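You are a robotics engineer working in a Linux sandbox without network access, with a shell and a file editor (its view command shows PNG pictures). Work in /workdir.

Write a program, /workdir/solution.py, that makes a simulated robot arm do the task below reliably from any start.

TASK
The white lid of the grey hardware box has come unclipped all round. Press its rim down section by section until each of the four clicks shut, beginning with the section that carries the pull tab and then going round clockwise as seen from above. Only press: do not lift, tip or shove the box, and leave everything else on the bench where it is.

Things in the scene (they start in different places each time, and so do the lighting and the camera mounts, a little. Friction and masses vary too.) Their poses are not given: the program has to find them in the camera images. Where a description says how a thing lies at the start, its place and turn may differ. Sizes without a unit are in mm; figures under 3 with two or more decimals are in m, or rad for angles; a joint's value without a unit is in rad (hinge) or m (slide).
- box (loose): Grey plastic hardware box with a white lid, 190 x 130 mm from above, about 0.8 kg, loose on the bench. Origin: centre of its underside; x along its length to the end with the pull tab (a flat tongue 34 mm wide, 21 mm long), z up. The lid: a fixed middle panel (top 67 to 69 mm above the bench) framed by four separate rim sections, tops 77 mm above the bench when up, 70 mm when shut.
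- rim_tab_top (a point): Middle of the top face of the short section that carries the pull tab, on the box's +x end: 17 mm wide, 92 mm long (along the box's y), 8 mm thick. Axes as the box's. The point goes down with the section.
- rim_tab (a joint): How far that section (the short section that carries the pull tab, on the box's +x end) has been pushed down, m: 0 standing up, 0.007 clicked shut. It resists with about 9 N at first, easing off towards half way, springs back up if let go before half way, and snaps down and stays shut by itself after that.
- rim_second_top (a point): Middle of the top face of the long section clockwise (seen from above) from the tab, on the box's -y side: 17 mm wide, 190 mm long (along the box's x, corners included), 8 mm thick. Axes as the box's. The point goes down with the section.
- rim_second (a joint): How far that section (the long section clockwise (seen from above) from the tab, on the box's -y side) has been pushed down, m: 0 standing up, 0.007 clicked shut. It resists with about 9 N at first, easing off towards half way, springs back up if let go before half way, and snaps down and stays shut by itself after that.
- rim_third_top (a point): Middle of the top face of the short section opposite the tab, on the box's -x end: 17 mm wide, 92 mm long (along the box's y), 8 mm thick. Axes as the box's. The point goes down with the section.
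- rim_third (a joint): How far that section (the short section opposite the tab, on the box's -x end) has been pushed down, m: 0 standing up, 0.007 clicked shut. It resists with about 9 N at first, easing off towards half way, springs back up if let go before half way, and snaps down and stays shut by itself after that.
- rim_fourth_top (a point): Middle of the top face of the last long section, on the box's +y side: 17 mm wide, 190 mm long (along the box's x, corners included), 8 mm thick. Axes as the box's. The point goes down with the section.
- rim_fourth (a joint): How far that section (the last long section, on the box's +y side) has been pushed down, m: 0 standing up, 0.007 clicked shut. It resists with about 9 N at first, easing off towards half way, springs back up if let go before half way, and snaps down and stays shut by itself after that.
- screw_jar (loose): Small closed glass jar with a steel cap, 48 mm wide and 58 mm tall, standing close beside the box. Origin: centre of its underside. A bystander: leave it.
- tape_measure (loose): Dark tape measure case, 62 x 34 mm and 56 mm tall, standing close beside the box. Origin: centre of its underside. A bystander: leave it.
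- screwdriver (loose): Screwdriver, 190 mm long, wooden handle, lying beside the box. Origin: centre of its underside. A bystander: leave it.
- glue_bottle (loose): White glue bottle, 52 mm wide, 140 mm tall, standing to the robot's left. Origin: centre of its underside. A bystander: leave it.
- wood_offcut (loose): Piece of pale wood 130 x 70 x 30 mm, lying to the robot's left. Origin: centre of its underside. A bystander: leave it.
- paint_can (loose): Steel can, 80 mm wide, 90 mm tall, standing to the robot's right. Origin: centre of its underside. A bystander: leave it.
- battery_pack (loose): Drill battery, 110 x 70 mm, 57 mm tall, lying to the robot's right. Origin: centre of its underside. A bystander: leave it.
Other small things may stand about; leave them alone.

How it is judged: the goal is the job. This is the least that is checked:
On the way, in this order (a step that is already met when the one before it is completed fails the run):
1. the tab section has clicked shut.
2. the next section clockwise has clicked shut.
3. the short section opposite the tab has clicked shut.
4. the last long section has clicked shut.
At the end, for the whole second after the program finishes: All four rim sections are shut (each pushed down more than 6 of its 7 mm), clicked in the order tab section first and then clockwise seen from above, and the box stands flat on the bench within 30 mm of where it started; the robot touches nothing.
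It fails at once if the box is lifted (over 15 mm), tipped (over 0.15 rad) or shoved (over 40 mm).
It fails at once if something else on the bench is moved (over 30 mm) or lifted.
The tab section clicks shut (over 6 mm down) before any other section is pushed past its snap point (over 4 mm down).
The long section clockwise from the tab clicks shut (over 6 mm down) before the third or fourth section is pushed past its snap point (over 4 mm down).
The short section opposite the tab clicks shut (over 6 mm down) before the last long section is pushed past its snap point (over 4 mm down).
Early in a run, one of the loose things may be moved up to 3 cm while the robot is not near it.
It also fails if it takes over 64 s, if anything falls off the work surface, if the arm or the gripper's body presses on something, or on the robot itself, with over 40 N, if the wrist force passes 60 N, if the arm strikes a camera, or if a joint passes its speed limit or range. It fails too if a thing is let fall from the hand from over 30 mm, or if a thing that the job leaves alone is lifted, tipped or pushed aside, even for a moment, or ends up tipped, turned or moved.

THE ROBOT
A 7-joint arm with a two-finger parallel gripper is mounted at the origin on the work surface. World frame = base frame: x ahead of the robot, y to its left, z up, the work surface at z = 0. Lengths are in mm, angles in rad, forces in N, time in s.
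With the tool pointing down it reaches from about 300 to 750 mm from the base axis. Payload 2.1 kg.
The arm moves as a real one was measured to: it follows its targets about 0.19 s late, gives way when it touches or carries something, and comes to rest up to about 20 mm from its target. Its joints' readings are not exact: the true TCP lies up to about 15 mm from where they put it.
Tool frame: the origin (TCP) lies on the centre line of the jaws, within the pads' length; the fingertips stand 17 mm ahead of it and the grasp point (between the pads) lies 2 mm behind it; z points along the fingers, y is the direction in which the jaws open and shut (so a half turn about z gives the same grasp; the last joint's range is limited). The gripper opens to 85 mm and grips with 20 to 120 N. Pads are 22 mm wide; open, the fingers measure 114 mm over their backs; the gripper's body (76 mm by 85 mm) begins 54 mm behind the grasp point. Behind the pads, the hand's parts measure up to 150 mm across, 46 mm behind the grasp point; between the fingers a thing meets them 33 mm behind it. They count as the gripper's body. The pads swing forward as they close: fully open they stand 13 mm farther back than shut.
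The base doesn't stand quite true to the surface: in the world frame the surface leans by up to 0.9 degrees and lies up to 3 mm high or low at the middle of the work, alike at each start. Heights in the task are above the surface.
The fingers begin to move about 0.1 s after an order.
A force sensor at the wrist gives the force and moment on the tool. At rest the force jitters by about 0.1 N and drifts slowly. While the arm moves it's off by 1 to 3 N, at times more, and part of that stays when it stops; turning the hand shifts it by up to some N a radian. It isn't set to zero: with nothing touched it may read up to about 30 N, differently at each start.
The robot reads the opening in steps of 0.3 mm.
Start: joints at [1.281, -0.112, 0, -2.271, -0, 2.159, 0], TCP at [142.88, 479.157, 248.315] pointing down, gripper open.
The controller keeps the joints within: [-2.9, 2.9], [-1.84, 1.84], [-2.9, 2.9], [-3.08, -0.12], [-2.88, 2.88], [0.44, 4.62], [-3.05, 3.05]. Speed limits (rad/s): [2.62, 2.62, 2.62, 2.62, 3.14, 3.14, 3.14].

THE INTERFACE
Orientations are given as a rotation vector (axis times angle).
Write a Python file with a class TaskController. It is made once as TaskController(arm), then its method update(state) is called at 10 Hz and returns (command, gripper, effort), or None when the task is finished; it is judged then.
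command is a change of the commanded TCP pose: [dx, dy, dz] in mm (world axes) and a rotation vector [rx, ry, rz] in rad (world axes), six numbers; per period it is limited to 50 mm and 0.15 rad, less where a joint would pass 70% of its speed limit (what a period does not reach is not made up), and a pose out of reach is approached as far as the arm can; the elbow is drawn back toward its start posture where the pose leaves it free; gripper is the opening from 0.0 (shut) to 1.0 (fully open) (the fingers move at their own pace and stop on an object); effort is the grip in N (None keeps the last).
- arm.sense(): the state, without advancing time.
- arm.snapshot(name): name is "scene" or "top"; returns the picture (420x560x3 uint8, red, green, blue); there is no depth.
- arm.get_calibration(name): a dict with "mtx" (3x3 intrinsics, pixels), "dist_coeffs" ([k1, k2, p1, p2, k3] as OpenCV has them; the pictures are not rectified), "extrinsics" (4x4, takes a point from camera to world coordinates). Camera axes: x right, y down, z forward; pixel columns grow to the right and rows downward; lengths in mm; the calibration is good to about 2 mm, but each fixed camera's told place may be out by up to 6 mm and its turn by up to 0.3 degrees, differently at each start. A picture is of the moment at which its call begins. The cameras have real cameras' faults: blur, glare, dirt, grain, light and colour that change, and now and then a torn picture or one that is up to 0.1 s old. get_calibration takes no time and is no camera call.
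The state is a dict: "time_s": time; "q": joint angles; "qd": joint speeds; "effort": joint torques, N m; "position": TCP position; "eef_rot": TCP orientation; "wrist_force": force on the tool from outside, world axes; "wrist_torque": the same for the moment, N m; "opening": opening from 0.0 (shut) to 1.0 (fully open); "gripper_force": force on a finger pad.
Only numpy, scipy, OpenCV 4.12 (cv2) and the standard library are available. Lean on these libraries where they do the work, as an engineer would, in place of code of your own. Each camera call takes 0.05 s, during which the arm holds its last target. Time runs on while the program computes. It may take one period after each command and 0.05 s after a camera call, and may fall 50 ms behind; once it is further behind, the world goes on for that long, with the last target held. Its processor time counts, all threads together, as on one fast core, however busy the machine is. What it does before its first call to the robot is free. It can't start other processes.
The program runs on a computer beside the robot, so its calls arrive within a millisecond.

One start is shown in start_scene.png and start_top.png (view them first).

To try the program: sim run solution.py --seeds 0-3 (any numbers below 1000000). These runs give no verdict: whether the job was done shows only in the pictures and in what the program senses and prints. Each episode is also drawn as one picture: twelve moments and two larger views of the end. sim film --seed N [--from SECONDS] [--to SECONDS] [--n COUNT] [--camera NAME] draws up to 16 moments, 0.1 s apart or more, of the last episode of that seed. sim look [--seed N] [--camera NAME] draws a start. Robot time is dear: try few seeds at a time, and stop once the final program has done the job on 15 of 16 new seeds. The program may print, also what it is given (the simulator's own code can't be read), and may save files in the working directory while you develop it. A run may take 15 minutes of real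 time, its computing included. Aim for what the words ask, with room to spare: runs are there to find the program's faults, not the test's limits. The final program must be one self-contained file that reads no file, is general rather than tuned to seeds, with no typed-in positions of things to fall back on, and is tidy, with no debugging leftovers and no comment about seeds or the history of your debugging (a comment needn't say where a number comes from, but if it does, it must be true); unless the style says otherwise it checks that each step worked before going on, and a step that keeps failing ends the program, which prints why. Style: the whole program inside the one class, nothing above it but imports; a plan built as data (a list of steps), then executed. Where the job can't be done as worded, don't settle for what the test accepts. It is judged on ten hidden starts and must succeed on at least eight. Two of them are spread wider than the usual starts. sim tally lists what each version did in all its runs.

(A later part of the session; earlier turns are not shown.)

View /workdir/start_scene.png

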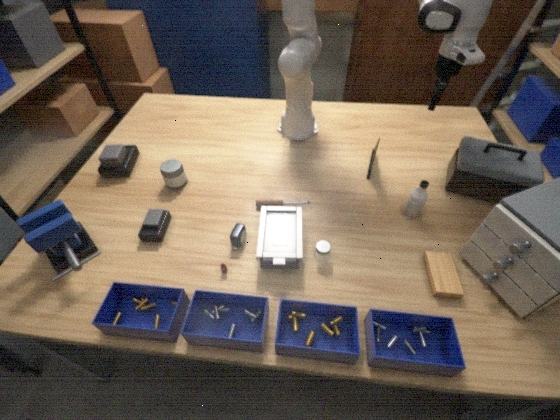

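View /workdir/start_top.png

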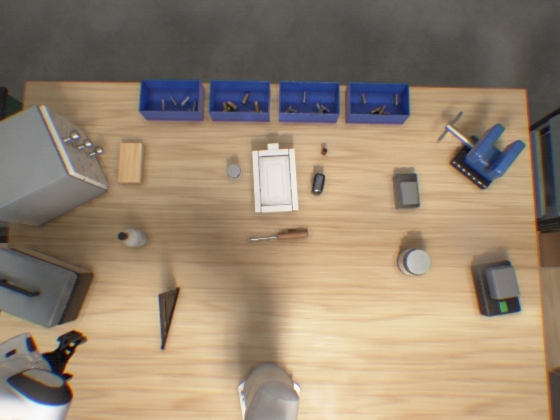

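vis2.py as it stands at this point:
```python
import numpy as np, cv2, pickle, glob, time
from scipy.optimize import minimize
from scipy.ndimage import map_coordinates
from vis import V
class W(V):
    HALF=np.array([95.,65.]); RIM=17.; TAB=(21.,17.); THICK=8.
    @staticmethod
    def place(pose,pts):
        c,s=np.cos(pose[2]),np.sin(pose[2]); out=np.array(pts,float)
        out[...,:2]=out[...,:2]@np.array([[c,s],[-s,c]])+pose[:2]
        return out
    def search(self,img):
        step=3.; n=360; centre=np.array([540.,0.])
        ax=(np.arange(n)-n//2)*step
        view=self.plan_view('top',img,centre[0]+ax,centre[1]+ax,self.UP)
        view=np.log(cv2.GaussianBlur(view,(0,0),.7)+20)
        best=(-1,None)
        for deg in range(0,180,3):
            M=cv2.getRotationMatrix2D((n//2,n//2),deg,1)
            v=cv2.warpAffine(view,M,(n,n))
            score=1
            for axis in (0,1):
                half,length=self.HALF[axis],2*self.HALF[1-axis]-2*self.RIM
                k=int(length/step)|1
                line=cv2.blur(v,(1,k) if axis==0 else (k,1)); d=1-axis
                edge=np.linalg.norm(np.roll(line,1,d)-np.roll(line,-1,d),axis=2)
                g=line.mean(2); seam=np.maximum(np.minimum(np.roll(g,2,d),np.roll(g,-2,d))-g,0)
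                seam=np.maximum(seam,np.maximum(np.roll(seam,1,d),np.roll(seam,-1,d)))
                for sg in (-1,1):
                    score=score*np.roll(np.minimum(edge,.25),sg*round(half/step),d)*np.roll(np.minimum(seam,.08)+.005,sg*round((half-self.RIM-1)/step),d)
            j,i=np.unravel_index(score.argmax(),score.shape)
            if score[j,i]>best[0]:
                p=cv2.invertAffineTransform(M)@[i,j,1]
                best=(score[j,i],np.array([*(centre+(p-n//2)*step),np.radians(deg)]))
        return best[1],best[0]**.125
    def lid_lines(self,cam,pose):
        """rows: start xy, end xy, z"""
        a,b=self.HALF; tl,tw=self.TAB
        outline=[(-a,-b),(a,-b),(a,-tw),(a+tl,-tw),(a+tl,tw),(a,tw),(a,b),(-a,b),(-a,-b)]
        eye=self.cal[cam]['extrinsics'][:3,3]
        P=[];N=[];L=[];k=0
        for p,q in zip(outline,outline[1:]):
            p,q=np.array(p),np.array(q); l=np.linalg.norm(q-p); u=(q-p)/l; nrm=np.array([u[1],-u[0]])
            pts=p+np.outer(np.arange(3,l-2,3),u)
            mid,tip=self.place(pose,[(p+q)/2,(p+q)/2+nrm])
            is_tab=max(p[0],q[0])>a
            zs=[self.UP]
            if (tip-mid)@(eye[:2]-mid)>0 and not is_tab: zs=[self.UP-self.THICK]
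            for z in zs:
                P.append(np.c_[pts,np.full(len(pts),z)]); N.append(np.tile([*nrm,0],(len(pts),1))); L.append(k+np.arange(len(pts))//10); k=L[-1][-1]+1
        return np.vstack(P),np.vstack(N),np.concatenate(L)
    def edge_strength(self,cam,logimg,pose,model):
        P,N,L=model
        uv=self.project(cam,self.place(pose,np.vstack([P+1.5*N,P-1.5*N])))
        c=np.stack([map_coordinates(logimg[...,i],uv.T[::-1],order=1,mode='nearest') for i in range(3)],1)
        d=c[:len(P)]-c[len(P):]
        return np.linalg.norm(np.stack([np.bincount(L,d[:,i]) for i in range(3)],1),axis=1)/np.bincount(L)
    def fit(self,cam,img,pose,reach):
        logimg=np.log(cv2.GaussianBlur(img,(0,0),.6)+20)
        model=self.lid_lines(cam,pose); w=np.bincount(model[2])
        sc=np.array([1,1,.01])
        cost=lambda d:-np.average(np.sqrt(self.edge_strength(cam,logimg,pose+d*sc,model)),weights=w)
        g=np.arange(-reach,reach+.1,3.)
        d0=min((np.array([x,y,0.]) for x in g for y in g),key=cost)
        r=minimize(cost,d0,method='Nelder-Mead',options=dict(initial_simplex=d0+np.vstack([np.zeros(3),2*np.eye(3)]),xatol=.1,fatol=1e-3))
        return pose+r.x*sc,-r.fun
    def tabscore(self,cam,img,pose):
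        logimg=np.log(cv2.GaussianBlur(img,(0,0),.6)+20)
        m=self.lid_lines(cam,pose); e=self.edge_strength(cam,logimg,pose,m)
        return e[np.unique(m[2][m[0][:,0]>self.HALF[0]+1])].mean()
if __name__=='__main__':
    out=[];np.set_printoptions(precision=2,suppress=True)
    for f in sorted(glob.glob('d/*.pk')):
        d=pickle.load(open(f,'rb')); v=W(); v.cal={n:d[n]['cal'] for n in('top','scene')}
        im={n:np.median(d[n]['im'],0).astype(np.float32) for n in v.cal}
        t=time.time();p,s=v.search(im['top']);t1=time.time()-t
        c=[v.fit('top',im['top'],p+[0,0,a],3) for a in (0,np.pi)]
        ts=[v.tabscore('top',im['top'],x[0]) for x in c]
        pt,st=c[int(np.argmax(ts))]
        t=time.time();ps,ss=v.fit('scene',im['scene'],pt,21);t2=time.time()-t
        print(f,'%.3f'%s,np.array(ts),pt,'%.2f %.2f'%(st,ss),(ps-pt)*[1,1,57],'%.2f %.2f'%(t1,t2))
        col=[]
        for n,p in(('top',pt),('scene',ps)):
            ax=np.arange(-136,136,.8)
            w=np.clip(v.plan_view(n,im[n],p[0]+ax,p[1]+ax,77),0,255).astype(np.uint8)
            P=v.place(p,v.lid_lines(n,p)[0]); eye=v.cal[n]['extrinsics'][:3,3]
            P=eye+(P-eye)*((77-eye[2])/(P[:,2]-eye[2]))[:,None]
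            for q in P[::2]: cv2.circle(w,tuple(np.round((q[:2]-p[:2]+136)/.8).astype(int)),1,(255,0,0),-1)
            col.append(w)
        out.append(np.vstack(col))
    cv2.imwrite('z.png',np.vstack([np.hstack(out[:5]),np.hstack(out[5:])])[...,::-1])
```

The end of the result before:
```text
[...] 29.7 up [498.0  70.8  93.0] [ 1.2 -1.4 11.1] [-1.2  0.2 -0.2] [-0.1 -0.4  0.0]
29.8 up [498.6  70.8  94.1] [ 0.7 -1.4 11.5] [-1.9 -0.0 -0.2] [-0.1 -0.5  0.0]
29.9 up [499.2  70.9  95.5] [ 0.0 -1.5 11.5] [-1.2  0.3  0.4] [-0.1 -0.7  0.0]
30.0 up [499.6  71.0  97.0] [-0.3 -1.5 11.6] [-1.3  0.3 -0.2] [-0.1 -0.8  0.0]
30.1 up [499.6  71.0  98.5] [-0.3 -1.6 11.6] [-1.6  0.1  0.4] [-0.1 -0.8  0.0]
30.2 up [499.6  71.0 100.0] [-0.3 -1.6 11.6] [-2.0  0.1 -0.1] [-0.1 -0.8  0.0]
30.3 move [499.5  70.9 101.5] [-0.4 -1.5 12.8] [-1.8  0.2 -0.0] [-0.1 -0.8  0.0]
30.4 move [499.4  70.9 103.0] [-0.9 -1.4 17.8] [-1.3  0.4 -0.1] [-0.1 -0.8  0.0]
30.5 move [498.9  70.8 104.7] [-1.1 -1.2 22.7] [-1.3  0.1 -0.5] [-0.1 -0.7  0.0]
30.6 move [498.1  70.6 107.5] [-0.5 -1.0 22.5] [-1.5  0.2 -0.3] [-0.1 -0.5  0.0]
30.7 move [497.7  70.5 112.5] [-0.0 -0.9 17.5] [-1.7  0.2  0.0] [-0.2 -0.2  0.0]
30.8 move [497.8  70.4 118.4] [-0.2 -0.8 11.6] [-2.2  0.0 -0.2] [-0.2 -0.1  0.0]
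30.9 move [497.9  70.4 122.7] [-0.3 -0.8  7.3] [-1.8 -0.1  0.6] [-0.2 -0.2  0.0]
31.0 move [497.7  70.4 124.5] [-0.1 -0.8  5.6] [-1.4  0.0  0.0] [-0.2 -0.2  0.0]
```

```bash
cd /workdir; cat > sp.py <<'E'
import pickle,numpy as np,cv2
from vis2 import W
d=pickle.load(open('e/x.pk','rb')); v=W(); v.cal=d['cal']; o=[]
for st,a,b in d['pics']:
    col=[]
    for n,im in(('scene',a),('top',b)):
        c=v.project(n,[521,20,110])[0].astype(int)
        w=cv2.resize(im[c[1]-50:c[1]+45,c[0]-45:c[0]+45].astype(np.uint8),None,fx=6,fy=6,interpolation=cv2.INTER_CUBIC)
        u=(v.project(n,st['position']-[0,0,17])[0]-(c-[45,50])+.5)*6
        cv2.circle(w,tuple(u.astype(int)),2,(255,0,0),-1); col.append(w)
    o.append(col)
cv2.imwrite('z.png',np.vstack([np.hstack([c[0] for c in o[:3]]),np.hstack([c[0] for c in o[3:]]),np.hstack([c[1] for c in o[1::2]])])[...,::-1])
E
python3 sp.py
```

View /workdir/z.png

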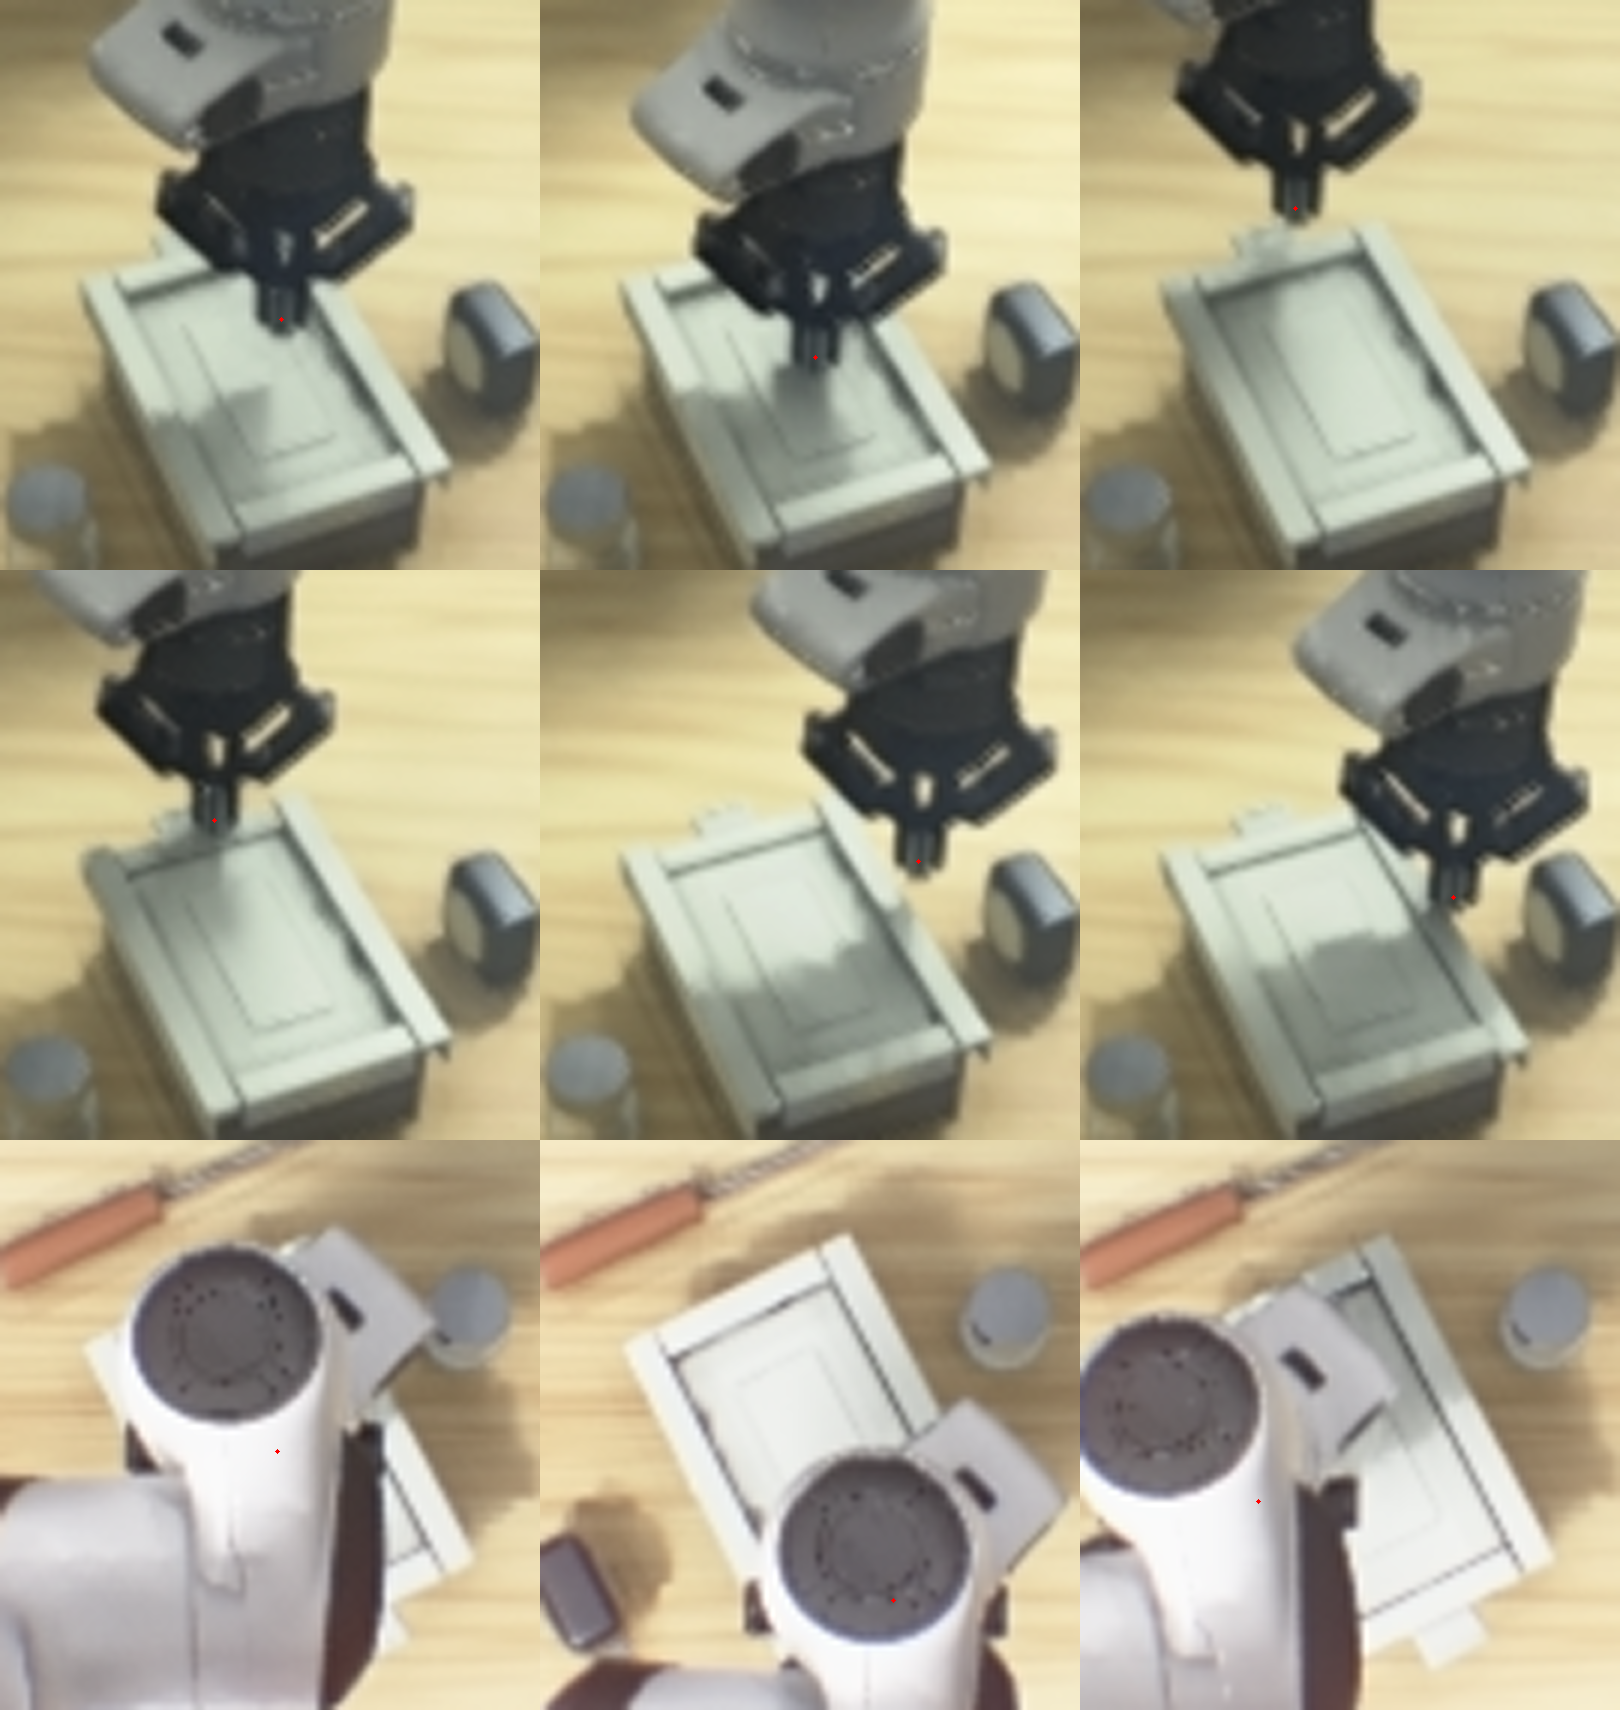

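```bash
cd /workdir; cat > sp2.py <<'E'
import pickle,numpy as np,cv2
from vis2 import W
d=pickle.load(open('e/x.pk','rb')); v=W(); v.cal=d['cal']; o=[]
for st,a,b in [d['pics'][i] for i in (0,2,4)]:
    p=st['position']-[0,0,22]
    Y,Z=np.meshgrid(np.arange(-40,40,.15),np.arange(70,-20,-.15))
    uv=v.project('scene',p+np.stack([0*Y+11,Y,Z],-1)).reshape(*Y.shape,2).astype(np.float32)
    w=np.clip(255*(np.clip(cv2.remap(a,uv[...,0],uv[...,1],cv2.INTER_CUBIC),0,255)/255)**.8,0,255).astype(np.uint8)
    for y in range(-40,40,10):
        for z in range(-20,70,10): cv2.circle(w,(int((y+40)/.15),int((70-z)/.15)),2,(255,0,0) if y or z else (0,255,0),-1)
    o.append(w)
cv2.imwrite('z.png',np.hstack(o)[...,::-1])
E
python3 sp2.py
```

View /workdir/z.png

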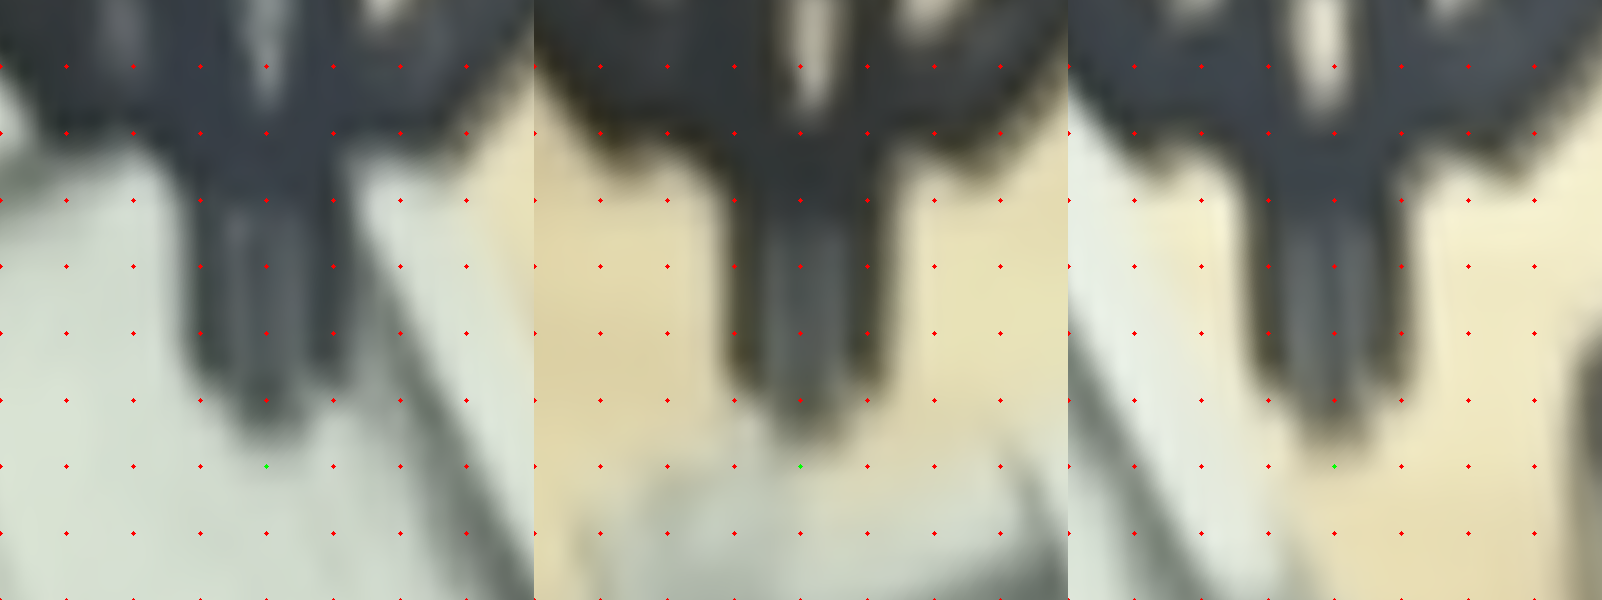

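```bash
cd /workdir; cat > solution.py <<'E'
import cv2
import numpy as np
from scipy.ndimage import map_coordinates
from scipy.optimize import minimize
from scipy.spatial.transform import Rotation


class TaskController:
    """Presses the four rim sections of the box lid shut with the closed fingertips.

    The top camera finds the box and its tab. A light touch on the lid's fixed panel gives
    the fingertips' height. The scene camera then measures both fingertips and lid, so that
    the arm's and the camera's errors drop out of the aim. Each click is checked by its stroke.

    Lengths are in mm, forces in N. A box pose is (x, y, yaw). Steps are generators that yield
    one command per period and return None if they worked, or else the reason why not.
    """

    # The lid, in the box's frame.
    HALF_SIZE = np.array([95.0, 65.0])
    RIM_WIDTH, RIM_THICKNESS = 17.0, 8.0
    TAB_LENGTH, TAB_HALF_WIDTH = 21.0, 17.0
    RIM_UP, RIM_SHUT, PANEL = 77.0, 70.0, 69.0
    OUTWARD = {"tab": (1, 0), "second": (0, -1), "third": (-1, 0), "fourth": (0, 1)}  # clockwise
    AIM_INSET = 10.5  # from the outer edge: a little inside the rim's middle, over the box's wall

    # The closed hand.
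    TIP_AHEAD, PAD_HALF_WIDTH, GRIP = 17.0, 11.0, 60.0
    FINGER_OUTLINE = ((7, 0), (13, 6.5), (28, 43))  # (half width, from this height up), seen edge on

    # Fingertip heights: clear of the scene camera's view of the lid, and just above the rim.
    LOOK_HEIGHT, HOVER_HEIGHT = 205.0, 100.0

    TOUCH_FORCE, SEAT_FORCE, MAX_FORCE = 3.0, 11.0, 28.0
    STROKE = (6.0, 8.8)  # accepted travel of a 7 mm click
    ATTEMPTS, DEADLINE = 3, 60.0

    def __init__(self, arm):
        self.arm = arm
        self.calibration = {name: arm.get_calibration(name) for name in ("top", "scene")}
        self.state = None
        self.box = None  # as the scene camera has it
        self.facing = None  # horizontal unit vector from the box to the scene camera
        self.attitude = None
        self.tip_offset = np.array([0.0, 0.0, -self.TIP_AHEAD])  # fingertips minus reported TCP
        self.touch_point = None  # reported TCP when resting on the panel
        self.felt_top = {}  # section -> height at which it was felt standing up
        self.shut = []

        self.plan = [
            ("find the box", self.find_box, ()),
            ("look at the lid from close by", self.look_at_lid, ()),
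            ("calibrate the fingertips", self.calibrate_tip, ()),
            *[(f"press the {name} section", self.press, (name,)) for name in self.OUTWARD],
            ("withdraw", self.withdraw, ()),
        ]
        self.commands = self.execute()

    # ---------------------------------------------------------------- execution

    def update(self, state):
        self.state = state
        command = next(self.commands, None)
        return None if command is None else (command, 0.0, self.GRIP)

    def execute(self):
        for label, step, args in self.plan:
            for attempt in range(1, self.ATTEMPTS + 1):
                problem = yield from step(*args)
                if problem is None:
                    break
                print(f"{label}, attempt {attempt}: {problem}")
                if attempt == self.ATTEMPTS or self.state["time_s"] > self.DEADLINE:
                    print(f"Stopped: could not {label} ({problem}).")
                    if self.attitude is not None:
                        yield from self.withdraw()
                    return
                yield from self.recover()
        print("All four sections clicked shut.")

    # ---------------------------------------------------------------- steps

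    def find_box(self):
        """Find the lid from above, tell its ends apart by the tab, and find it in the scene view."""
        top, scene = self.picture("top"), self.picture("scene")
        rough, match = self.search_lid(top)
        yield np.zeros(6)
        if match < 0.06:
            return "no lid in the top picture"
        poses = [self.fit_lid("top", top, rough + (0, 0, turn), 3)[0] for turn in (0, np.pi)]
        tabs = [self.tab_contrast(top, pose) for pose in poses]
        if max(tabs) < 1.5 * min(tabs):
            return "cannot tell which end has the tab"
        self.box, _ = self.fit_lid("scene", scene, poses[int(np.argmax(tabs))], 24)
        towards = self.eye("scene")[:2] - self.box[:2]
        self.facing = towards / np.linalg.norm(towards)
        yaw = np.arctan2(towards[1], towards[0])
        self.attitude = Rotation.from_euler("xz", [np.pi, yaw])  # down, fingers edge on to the camera
        return None

    def look_at_lid(self):
        """With the hand above the box but out of the way, measure the lid again: it may have moved."""
        yield from self.travel([*self.box[:2], self.LOOK_HEIGHT])
        pose, contrast = self.fit_lid("scene", self.picture("scene"), self.box, 39)
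        yield np.zeros(6)
        if contrast < 0.15:
            return "no lid in the scene picture"
        self.box = pose
        return None

    def calibrate_tip(self):
        """Measure where the fingertips really are: height by touch, the rest by the scene camera."""
        above = np.array([*self.box[:2], self.HOVER_HEIGHT])
        yield from self.travel(above + (0, 0, 8))
        yield from self.settle(above)
        problem = yield from self.touch_panel(above)
        touch_point = self.state["position"]
        yield from self.lift()
        if problem:
            return problem
        self.tip_offset[2] = self.PANEL - touch_point[2]

        yield from self.travel(above + (*(30 * self.facing), 0))  # the white lid is now behind them
        yield from self.hold(2)
        error, match = self.sight_tip(self.picture("scene"))
        yield np.zeros(6)
        if match < 0.7 or np.linalg.norm(self.tip_offset[:2] + error) > 35:
            return "fingertips not recognised"
        self.tip_offset[:2] += error

        problem = yield from self.look_at_lid()
        if problem:
            return problem
        away = self.place((0, 0, -self.box[2]), (touch_point + self.tip_offset)[:2] - self.box[:2])
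        if np.any(np.abs(away) > self.HALF_SIZE - self.RIM_WIDTH - 13):
            return "the touch may have been on the rim instead of the panel"
        return None

    def press(self, name):
        """Push one section straight down in its middle until it has clicked onto its stop."""
        spot = self.place(self.box, np.multiply(self.OUTWARD[name], self.HALF_SIZE - self.AIM_INSET))
        above = np.array([*spot, self.HOVER_HEIGHT])
        yield from self.travel(above)
        yield from self.settle(above)
        problem = yield from self.push_rim(name, above)
        yield from self.lift()
        if problem is None:
            self.shut.append(name)
        return problem

    def withdraw(self):
        yield from self.travel([*self.tip()[:2], self.LOOK_HEIGHT])
        return None if self.tip()[2] > self.HOVER_HEIGHT else "the hand is still close to the lid"

    def recover(self):
        """Before another attempt: let a bad picture pass and measure the lid afresh."""
        yield from self.hold(3)
        if self.box is not None:
            yield from self.look_at_lid()

    # ---------------------------------------------------------------- contact

    def descend(self, above, speed):
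        """Sink below `above`; yields (command, fingertip height, upward force, stalled) each period."""
        readings = []
        for _ in range(3):
            readings.append(self.state["wrist_force"])
            yield np.zeros(6), self.tip()[2], 0.0, False
        bias = np.mean(readings, axis=0)
        self.pushed = 0.0
        previous, touched = self.tip()[2], False
        while self.state["time_s"] < self.DEADLINE:
            height, force = self.tip()[2], self.state["wrist_force"] - bias
            stalled = abs(previous - height) < 0.35
            touched = touched or (stalled and force[2] > self.TOUCH_FORCE)
            if touched:  # give way sideways, so as not to drag the box
                command = np.r_[np.clip(0.15 * force[:2], -0.6, 0.6), np.zeros(4)]
            else:
                command = 0.2 * self.error(above)
            command[2] = -speed
            self.pushed += speed * touched
            previous = height
            yield command, height, force[2], stalled

    def touch_panel(self, above):
        for command, height, force, stalled in self.descend(above, 1.1):
            if force > 3 * self.TOUCH_FORCE or (stalled and force > self.TOUCH_FORCE):
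                return None if abs(height - self.PANEL) < 22 else "touched something that is not the lid"
            if height < self.PANEL - 24:
                return "no lid under the fingers"
            yield command
        return "out of time"

    def push_rim(self, name, above):
        seated = 0
        for command, height, force, stalled in self.descend(above, 1.3):
            if stalled and force > self.TOUCH_FORCE and abs(height - self.RIM_UP) < 3.5:
                self.felt_top[name] = max(height, self.felt_top.get(name, height))
            stroke = self.felt_top.get(name, height) - height
            seated = seated + 1 if stalled and force > self.SEAT_FORCE else 0
            if seated >= 2 and self.STROKE[0] < stroke < self.STROKE[1]:
                print(f"{name} section shut, stroke {stroke:.1f} mm")
                return None
            if height < self.RIM_SHUT - 6:
                return "missed the rim"
            if force > self.MAX_FORCE or (seated >= 5 and height < self.RIM_UP - 3.5):
                return f"no click: {force:.0f} N at height {height:.1f} mm, stroke {stroke:.1f} mm"
            yield command
        return "out of time"

    def lift(self):
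        """Take the load off and rise straight up to the hover height."""
        yield np.array([0, 0, self.pushed / 2 + 4, 0, 0, 0])
        yield np.array([0, 0, self.pushed / 2 + 4, 0, 0, 0])
        for _ in range(20):
            if self.tip()[2] > self.HOVER_HEIGHT - 10:
                break
            yield np.array([0, 0, 5.0, 0, 0, 0])
        yield from self.hold(2)

    # ---------------------------------------------------------------- free motion

    def tip(self):
        return self.state["position"] + self.tip_offset

    def error(self, goal):
        turn = self.attitude * Rotation.from_rotvec(self.state["eef_rot"]).inv()
        return np.r_[goal - self.tip(), turn.as_rotvec()]

    def hold(self, periods):
        for _ in range(periods):
            yield np.zeros(6)

    def travel(self, goal):
        """Move the fingertips smoothly in a straight line, and wait for the arm to catch up."""
        change = self.error(goal)
        periods = 3 + int(max(np.linalg.norm(change[:3]) / 22, np.linalg.norm(change[3:]) / 0.07))
        shares = np.sin(np.pi * (np.arange(periods) + 0.5) / periods)
        for share in shares / shares.sum():
            yield share * change
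        yield from self.hold(4)

    def settle(self, goal):
        """Work off the error with which the arm comes to rest."""
        for _ in range(12):
            error = self.error(goal)
            if np.linalg.norm(error[:2]) < 2.5 and abs(error[2]) < 6:
                break
            yield 0.22 * error

    # ---------------------------------------------------------------- vision

    def picture(self, camera):
        """The median of three pictures, against grain and torn frames."""
        return np.median([self.arm.snapshot(camera) for _ in range(3)], axis=0).astype(np.float32)

    def eye(self, camera):
        return np.asarray(self.calibration[camera]["extrinsics"])[:3, 3]

    def project(self, camera, points):
        calibration = self.calibration[camera]
        to_camera = np.linalg.inv(calibration["extrinsics"])
        pixels, _ = cv2.projectPoints(
            points.reshape(-1, 3), cv2.Rodrigues(to_camera[:3, :3])[0], to_camera[:3, 3],
            np.asarray(calibration["mtx"], float), np.asarray(calibration["dist_coeffs"], float))
        return pixels.reshape(*points.shape[:-1], 2)

    def resample(self, camera, image, grid):
        """The image as it falls on a grid of world points."""
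        pixels = self.project(camera, grid).astype(np.float32)
        return cv2.remap(image, pixels, None, cv2.INTER_LINEAR, borderMode=cv2.BORDER_REPLICATE)

    @staticmethod
    def place(pose, points):
        """Points of the box's frame, in the world."""
        cos, sin = np.cos(pose[2]), np.sin(pose[2])
        placed = np.array(points, float)
        placed[..., :2] = placed[..., :2] @ np.array([[cos, sin], [-sin, cos]]) + pose[:2]
        return placed

    @staticmethod
    def log_image(image):
        return np.log(cv2.GaussianBlur(image, (0, 0), 0.6) + 20)

    def search_lid(self, image):
        """Search the arm's reach for four edges with a dark seam inside each; yaw is modulo pi."""
        cell, size, centre = 3.0, 360, np.array([540.0, 0.0])
        ticks = (np.arange(size) - size // 2) * cell
        x, y = np.meshgrid(centre[0] + ticks, centre[1] + ticks)
        view = self.log_image(self.resample("top", image, np.dstack([x, y, np.full_like(x, self.RIM_UP)])))
        best_score, best_pose = -1.0, None
        for degrees in range(0, 180, 3):
            turn = cv2.getRotationMatrix2D((size // 2, size // 2), degrees, 1)
            turned = cv2.warpAffine(view, turn, (size, size))
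            score = 1.0
            for half, other, axis in zip(self.HALF_SIZE, self.HALF_SIZE[::-1], (1, 0)):
                length = int(2 * (other - self.RIM_WIDTH) / cell) | 1
                lines = cv2.blur(turned, (1, length) if axis else (length, 1))
                edge = np.linalg.norm(np.roll(lines, 1, axis) - np.roll(lines, -1, axis), axis=2)
                grey = lines.mean(axis=2)
                seam = np.minimum(np.roll(grey, 2, axis), np.roll(grey, -2, axis)) - grey
                seam = np.clip(cv2.dilate(seam, np.ones((3, 3))), 0, 0.08) + 0.005
                edge = np.minimum(edge, 0.25)
                for side in (-1, 1):
                    score = score * np.roll(edge, side * round(half / cell), axis)
                    score = score * np.roll(seam, side * round((half - self.RIM_WIDTH - 1) / cell), axis)
            row, column = np.unravel_index(score.argmax(), score.shape)
            if score[row, column] > best_score:
                position = centre + cell * (cv2.invertAffineTransform(turn) @ (column, row, 1) - size // 2)
                best_score, best_pose = score[row, column], np.r_[position, np.radians(degrees)]
        return best_pose, best_score ** (1 / 8)

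    def lid_edges(self, camera, pose, sharp_only):
        """The lid's visible edges in its own frame: points, normals off the white, group numbers.

        Where the camera sees the rim's outer face, the light decides at which height the edge
        shows, so `sharp_only` leaves those edges out.
        """
        sight = self.eye(camera) - (*pose[:2], self.RIM_UP)
        slope = self.place((0, 0, -pose[2]), sight[:2]) / sight[2]
        edges = []  # (middle, normal, half length, height)
        for name, outward in self.OUTWARD.items():
            outward = np.array(outward, float)
            along = np.array([-outward[1], outward[0]])
            reach, half = np.abs(outward) @ self.HALF_SIZE, np.abs(along) @ self.HALF_SIZE
            top = self.RIM_SHUT if name in self.shut else self.RIM_UP
            face = self.RIM_THICKNESS * (outward @ slope)  # apparent width; negative: the inner face
            if face < -3:
                edges.append(((reach - self.RIM_WIDTH) * outward, -outward, half - self.RIM_WIDTH, top))
            if face < 2 or not sharp_only:
                height = top - self.RIM_THICKNESS * (face > 0)
                gap = self.TAB_HALF_WIDTH if name == "tab" else 0.0
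                for side in (-1, 1):
                    edges.append((reach * outward + side * (half + gap) / 2 * along, outward,
                                  (half - gap) / 2, height))
            if name == "tab":
                edges.append(((reach + self.TAB_LENGTH) * outward, outward, self.TAB_HALF_WIDTH, top))
                for side in (-1, 1):
                    middle = (reach + self.TAB_LENGTH / 2) * outward + side * self.TAB_HALF_WIDTH * along
                    edges.append((middle, side * along, self.TAB_LENGTH / 2, top))
        points, normals, groups = [], [], []
        for middle, normal, half, height in edges:
            ticks = np.arange(2 - half, half - 1, 3.0)
            for part in np.array_split(ticks, max(1, len(ticks) // 10)):
                groups += [groups[-1] + 1 if groups else 0] * len(part)
                points += [(*(middle + tick * np.array([-normal[1], normal[0]])), height) for tick in part]
                normals += [(*normal, 0)] * len(part)
        return np.array(points), np.array(normals), np.array(groups)

    def edge_contrast(self, camera, log_image, pose, edges):
        """For each edge point, its group's colour step; white is bluer than what lies beside it."""
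        points, normals, groups = edges
        pairs = np.stack([points - 1.5 * normals, points + 1.5 * normals])
        where = np.moveaxis(self.project(camera, self.place(pose, pairs))[..., ::-1], -1, 0)
        steps = []
        for channel in range(3):
            inside, outside = map_coordinates(log_image[..., channel], where, order=1, mode="nearest")
            steps.append(np.bincount(groups, inside - outside) / np.bincount(groups))
        return np.sqrt(np.linalg.norm(steps, axis=0) * np.maximum(steps[2], 0))[groups]

    def tab_contrast(self, image, pose):
        edges = self.lid_edges("top", pose, False)
        contrast = self.edge_contrast("top", self.log_image(image), pose, edges)
        return np.mean(contrast[edges[0][:, 0] > self.HALF_SIZE[0] + 1])

    def fit_lid(self, camera, image, pose, reach):
        """The lid's pose within `reach` of `pose`, and how well its edges show there."""
        log_image, unit = self.log_image(image), np.array([1.0, 1.0, 0.01])

        def cost(shift, start, edges):
            return -np.mean(np.sqrt(self.edge_contrast(camera, log_image, start + shift * unit, edges)))

        for sharp_only, span in ((False, reach), (True, 3)):
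            args = pose, self.lid_edges(camera, pose, sharp_only)
            ticks = np.arange(-span, span + 1, 3.0)
            seed = min((np.array([x, y, 0]) for x in ticks for y in ticks), key=lambda s: cost(s, *args))
            simplex = seed + np.vstack([np.zeros(3), 2 * np.eye(3)])
            result = minimize(cost, seed, args, method="Nelder-Mead",
                              options={"initial_simplex": simplex, "xatol": 0.1, "fatol": 1e-3})
            pose = pose + result.x * unit
        return pose, -result.fun

    def sight_tip(self, image):
        """Match the fingers' dark outline; returns the horizontal error of tip() and the match."""
        cell, margin = 0.5, 36.0
        side, up = np.array([-self.facing[1], self.facing[0], 0]), np.array([0, 0, 1.0])
        front = self.tip() + (*(self.PAD_HALF_WIDTH * self.facing), 0)  # the pads' near bottom edge

        across, height = np.meshgrid(np.arange(-26, 26.1, cell), np.arange(-12, 52.1, cell))
        template = np.ones(across.shape, np.float32)
        for half_width, bottom in self.FINGER_OUTLINE:
            template[(np.abs(across) <= half_width) & (height >= bottom)] = 0
        template = cv2.GaussianBlur(template, (0, 0), 2 / cell)

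        across, height = np.meshgrid(np.arange(-26 - margin, 26.1 + margin, cell),
                                     np.arange(-12 - margin, 52.1 + margin, cell))
        view = self.resample("scene", image.mean(axis=2), front + across[..., None] * side + height[..., None] * up)
        _, match, _, corner = cv2.minMaxLoc(cv2.matchTemplate(view, template, cv2.TM_CCOEFF_NORMED))
        shift = np.array(corner) * cell - margin

        eye = self.eye("scene")
        ray = front + shift[0] * side + shift[1] * up - eye
        return (eye + ray * (front[2] - eye[2]) / ray[2] - front)[:2], match
E
sed -i 's/\bseed\b/guess/g; s/        self.touch_point = None .*/        self.pushed = 0.0  # how far the target has been lowered since contact/' solution.py
cat > off.py <<'E'
import numpy as np,cv2,pickle,glob,time
from solution import TaskController as T
np.set_printoptions(precision=2,suppress=True)
class A:
    def __init__(s,d): s.d=d
    def get_calibration(s,n): return s.d[n]['cal']
def overlay(v,n,im,p):
    ax=np.arange(-136,136,.8); X,Y=np.meshgrid(p[0]+ax,p[1]+ax)
    w=np.clip(v.resample(n,im,np.dstack([X,Y,0*X+77])),0,255).astype(np.uint8)
    P=v.place(p,v.lid_edges(n,p,True)[0]); eye=v.eye(n)
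    P=eye+(P-eye)*((77-eye[2])/(P[:,2]-eye[2]))[:,None]
    for q in P[::2]: cv2.circle(w,tuple(np.round((q[:2]-p[:2]+136)/.8).astype(int)),1,(255,0,0),-1)
    return w
if __name__=='__main__':
  out=[];rng=np.random.default_rng(0)
  for f in sorted(glob.glob('d/*.pk')):
    d=pickle.load(open(f,'rb')); v=T(A(d)); im={n:np.median(d[n]['im'],0).astype(np.float32) for n in('top','scene')}
    p,s=v.search_lid(im['top']); c=[v.fit_lid('top',im['top'],p+[0,0,a],3)[0] for a in(0,np.pi)]
    ts=[v.tab_contrast(im['top'],x) for x in c]; pt=c[int(np.argmax(ts))]
    ps,ss=v.fit_lid('scene',im['scene'],pt,24); t=time.time()
    r=[v.fit_lid('scene',im['scene'],ps+rng.uniform(-1,1,3)*[30,30,.06],39)[0]-ps for _ in range(6)]
    bad=v.fit_lid('scene',im['scene'],ps+[-180,100,0],39)[1]
    print(f,'%.3f'%s,np.array(ts),pt,'%.2f bad %.2f'%(ss,bad),(ps-pt)*[1,1,57],np.abs(r).max(0),'%.2f'%((time.time()-t)/7))
    out.append(overlay(v,'scene',im['scene'],ps))
  cv2.imwrite('z.png',np.vstack([np.hstack(out[:5]),np.hstack(out[5:])])[...,::-1])
  d=pickle.load(open('e/x.pk','rb')); v.calibration=d['cal']; v.facing=np.array([1.,0]); v.tip_offset[2]=-21.8
  for st,a,b in d['pics']: v.state=st; print(v.sight_tip(a))
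E
python3 off.py
```

View /workdir/z.png

```text
d/g360799.pk 0.135 [0.09 0.01] [522.47 183.     1.84] 0.36 bad 0.09 [ 0.37  5.16 -0.37] [0.04 0.06 0.  ] 0.21
d/g364097.pk 0.141 [0.01 0.16] [521.78  20.65   3.59] 0.32 bad 0.04 [12.79 -7.85 -0.34] [0.03 0.04 0.  ] 0.20
d/g365173.pk 0.125 [0.21 0.  ] [607.67 112.84   2.36] 0.41 bad 0.07 [-0.07  3.04  0.75] [0.08 0.03 0.  ] 0.20
d/g373998.pk 0.118 [0.06 0.31] [462.44 161.62   4.3 ] 0.41 bad 0.07 [-0.72 -1.96  1.21] [0.34 0.17 0.  ] 0.19
d/g374490.pk 0.115 [0.  0.2] [ 526.51 -234.55    5.76] 0.44 bad 0.07 [-2.95  4.17  0.87] [0.04 0.06 0.  ] 0.20
d/g375558.pk 0.138 [0.01 0.09] [620.83  35.6    5.99] 0.52 bad 0.08 [-3.59  4.02  0.05] [0.05 0.02 0.  ] 0.18
d/g381479.pk 0.144 [0.01 0.29] [521.78 -95.72   5.06] 0.37 bad 0.09 [-10.19  -2.42   0.69] [0.06 0.04 0.  ] 0.19
d/g388592.pk 0.133 [0.13 0.  ] [ 616.48 -109.74    0.84] 0.44 bad 0.06 [ 5.41  6.75 -0.22] [0.04 0.07 0.  ] 0.21
d/g396025.pk 0.146 [0.24 0.  ] [528.13 113.57   2.23] 0.35 bad 0.04 [11.21  1.88  0.42] [0.06 0.1  0.  ] 0.21
d/g401178.pk 0.144 [0.31 0.01] [ 570.92 -133.04    0.21] 0.52 bad 0.07 [ 8.64  2.55 -0.18] [0.1  0.02 0.  ] 0.19
(array([-3.73,  0.99]), 0.9186980724334717)
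(array([-2.68, -0.52]), 0.8450276255607605)
(array([-2.62,  0.85]), 0.9683340191841125)
(array([-4.02,  0.26]), 0.87718665599823)
(array([-2.9, -0.8]), 0.9704945683479309)
(array([-4.66, -1.68]), 0.8887205123901367)
```

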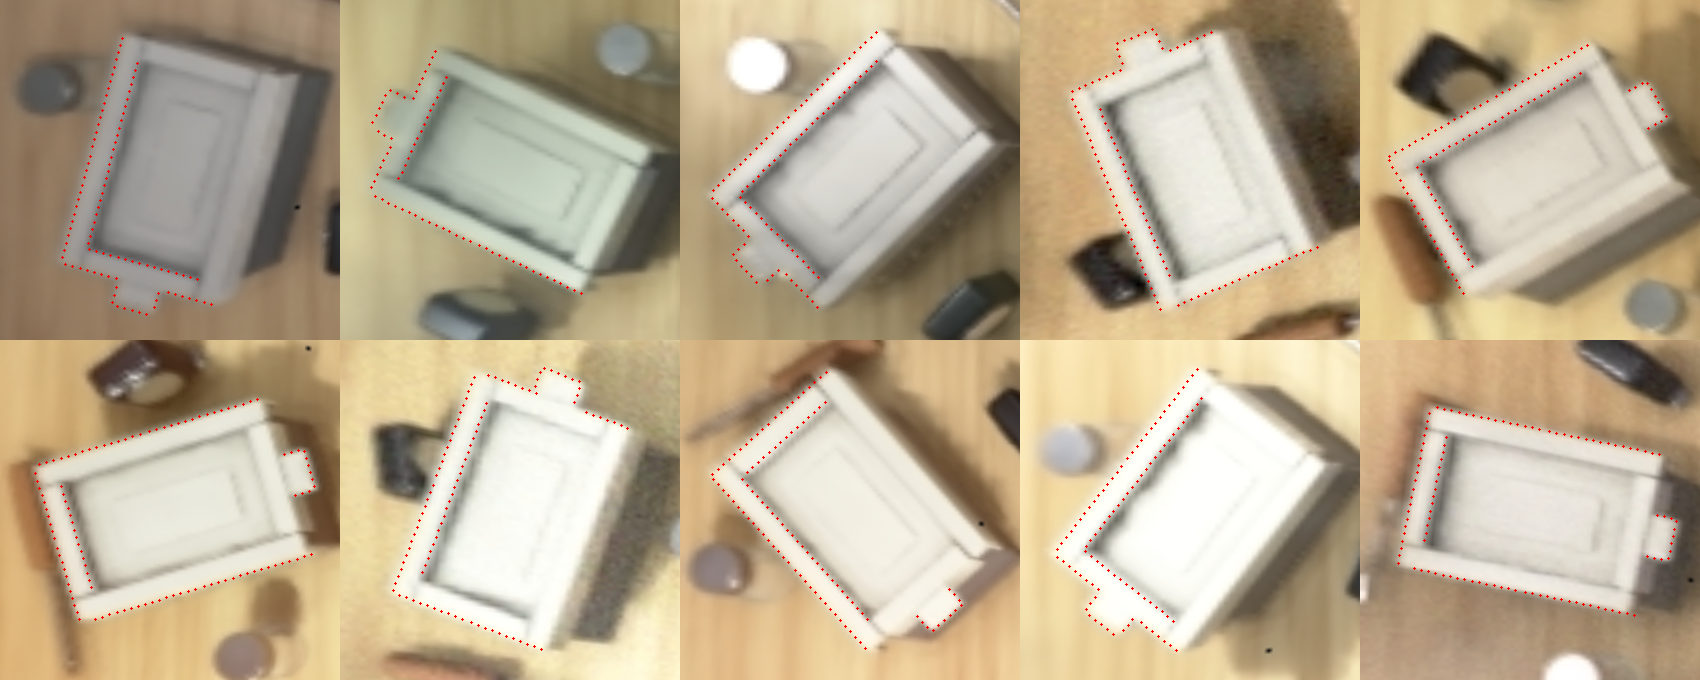

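```bash
cd /workdir; cat > wrap.txt <<'E'

import pickle
Base=TaskController
class TaskController(Base):
    def __init__(s,arm):
        super().__init__(arm); s.log=[]; s.pics=[]; s.cmd=np.zeros(3); s.seat=[]
        s.id=int(abs(s.calibration['top']['extrinsics'][0,3])*1000)%1000000; print('id',s.id); np.set_printoptions(precision=2,suppress=True)
    def update(s,st):
        r=super().update(st)
        if r is None: pickle.dump(dict(log=s.log,pics=s.pics,cal=s.calibration,seat=s.seat),open('/workdir/e/%d.pk'%s.id,'wb'))
        else: s.cmd=s.cmd+r[0][:3]; s.log.append(('',st,s.cmd))
        return r
    def fit_lid(s,c,im,p,reach):
        r=super().fit_lid(c,im,p,reach); s.pics.append((c,im.astype(np.uint8),r[0]))
        if c=='scene': print('t %.1f fit'%s.state['time_s'],r[0],'%.2f'%r[1])
        return r
    def sight_tip(s,im):
        r=super().sight_tip(im); print('tip',r[0],'%.2f'%r[1],'dz %.1f'%(s.tip_offset[2]+17)); s.pics.append(('tip',im.astype(np.uint8),s.tip()+[*r[0],0])); return r
    def push_rim(s,n,a):
        r=yield from super().push_rim(n,a)
        print('  t %.1f top %.1f xyerr'%(s.state['time_s'],s.felt_top.get(n,0)),(s.tip()-a)[:2]); s.seat.append((s.arm.snapshot('scene'),s.tip())); return r
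    def withdraw(s):
        r=yield from super().withdraw(); s.fit_lid('scene',s.picture('scene'),s.box,39); return r
E
cat solution.py wrap.txt > dev.py; sim run dev.py --seeds 5-7
```

```text
seed 5: ran (51.27 s, 1.37 s of it while the program computed)
  peaks (forces smoothed over 0.04 s; joint_speed as a share of its limit): {'wrist_N': 17.76, 'joint_speed': 0.27}
  printed:
    id 373998
    t 1.2 fit [461.72 159.67   4.32] 0.41
    t 3.9 fit [461.94 160.09   4.32] 0.39
    tip [-8.61 -3.08] 0.90 dz -5.9
    t 12.6 fit [461.86 159.67   4.32] 0.40
    tab section shut, stroke 7.2 mm
      t 18.6 top 76.0 xyerr [-0.56 -0.04]
    second section shut, stroke 7.3 mm
      t 25.4 top 77.1 xyerr [-0.71  0.33]
    third section shut, stroke 7.4 mm
      t 32.1 top 78.2 xyerr [1.62 0.95]
      t 38.8 top 77.2 xyerr [-0.52  0.05]
    press the fourth section, attempt 1: no click: 28 N at height 69.6 mm, stroke 7.5 mm
    t 41.3 fit [460.89 160.61   4.32] 0.38
    fourth section shut, stroke 7.4 mm
      t 47.4 top 77.2 xyerr [ 0.04 -0.47]
    t 49.7 fit [460.93 160.79   4.32] 0.37
    All four sections clicked shut.
seed 6: ran (45.67 s, 1.17 s of it while the program computed)
  peaks (forces smoothed over 0.04 s; joint_speed as a share of its limit): {'wrist_N': 16.4, 'joint_speed': 0.27}
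  printed:
    id 401178
    t 1.1 fit [ 579.56 -130.5     0.21] 0.52
    t 5.2 fit [ 579.65 -130.54    0.21] 0.46
    tip [-3.32  1.11] 0.95 dz -4.2
    t 14.4 fit [ 579.62 -130.39    0.21] 0.46
    tab section shut, stroke 7.4 mm
      t 20.9 top 77.7 xyerr [1.05 0.2 ]
    second section shut, stroke 7.4 mm
      t 28.1 top 76.9 xyerr [ 0.01 -0.18]
    third section shut, stroke 7.3 mm
      t 35.1 top 76.5 xyerr [-0.33  0.86]
    fourth section shut, stroke 7.4 mm
      t 41.9 top 77.3 xyerr [ 1.4  -0.32]
    t 44.1 fit [ 578.49 -130.96    0.21] 0.46
    All four sections clicked shut.
seed 7: ran (43.87 s, 1.27 s of it while the program computed)
  peaks (forces smoothed over 0.04 s; joint_speed as a share of its limit): {'wrist_N': 21.55, 'joint_speed': 0.2}
  printed:
    id 360799
    t 1.1 fit [522.84 188.16   1.84] 0.36
    t 4.0 fit [522.95 188.2    1.84] 0.35
    tip [-12.1   -0.09] 0.85 dz -6.5
    t 12.8 fit [522.9  188.22   1.84] 0.35
    tab section shut, stroke 7.5 mm
      t 19.2 top 78.0 xyerr [-1.05 -0.35]
    second section shut, stroke 7.4 mm
      t 25.9 top 77.6 xyerr [1.11 0.72]
    third section shut, stroke 7.4 mm
      t 33.1 top 76.4 xyerr [-0.05 -0.  ]
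    fourth section shut, stroke 7.4 mm
      t 40.1 top 76.7 xyerr [-0.07 -0.02]
    t 42.3 fit [521.51 188.75   1.84] 0.32
    All four sections clicked shut.
seed 5 drawn, picture: /workdir/pics/film_14_5.png
seed 6 drawn, picture: /workdir/pics/film_14_6.png
seed 7 drawn, picture: /workdir/pics/film_14_7.png
3 run
```

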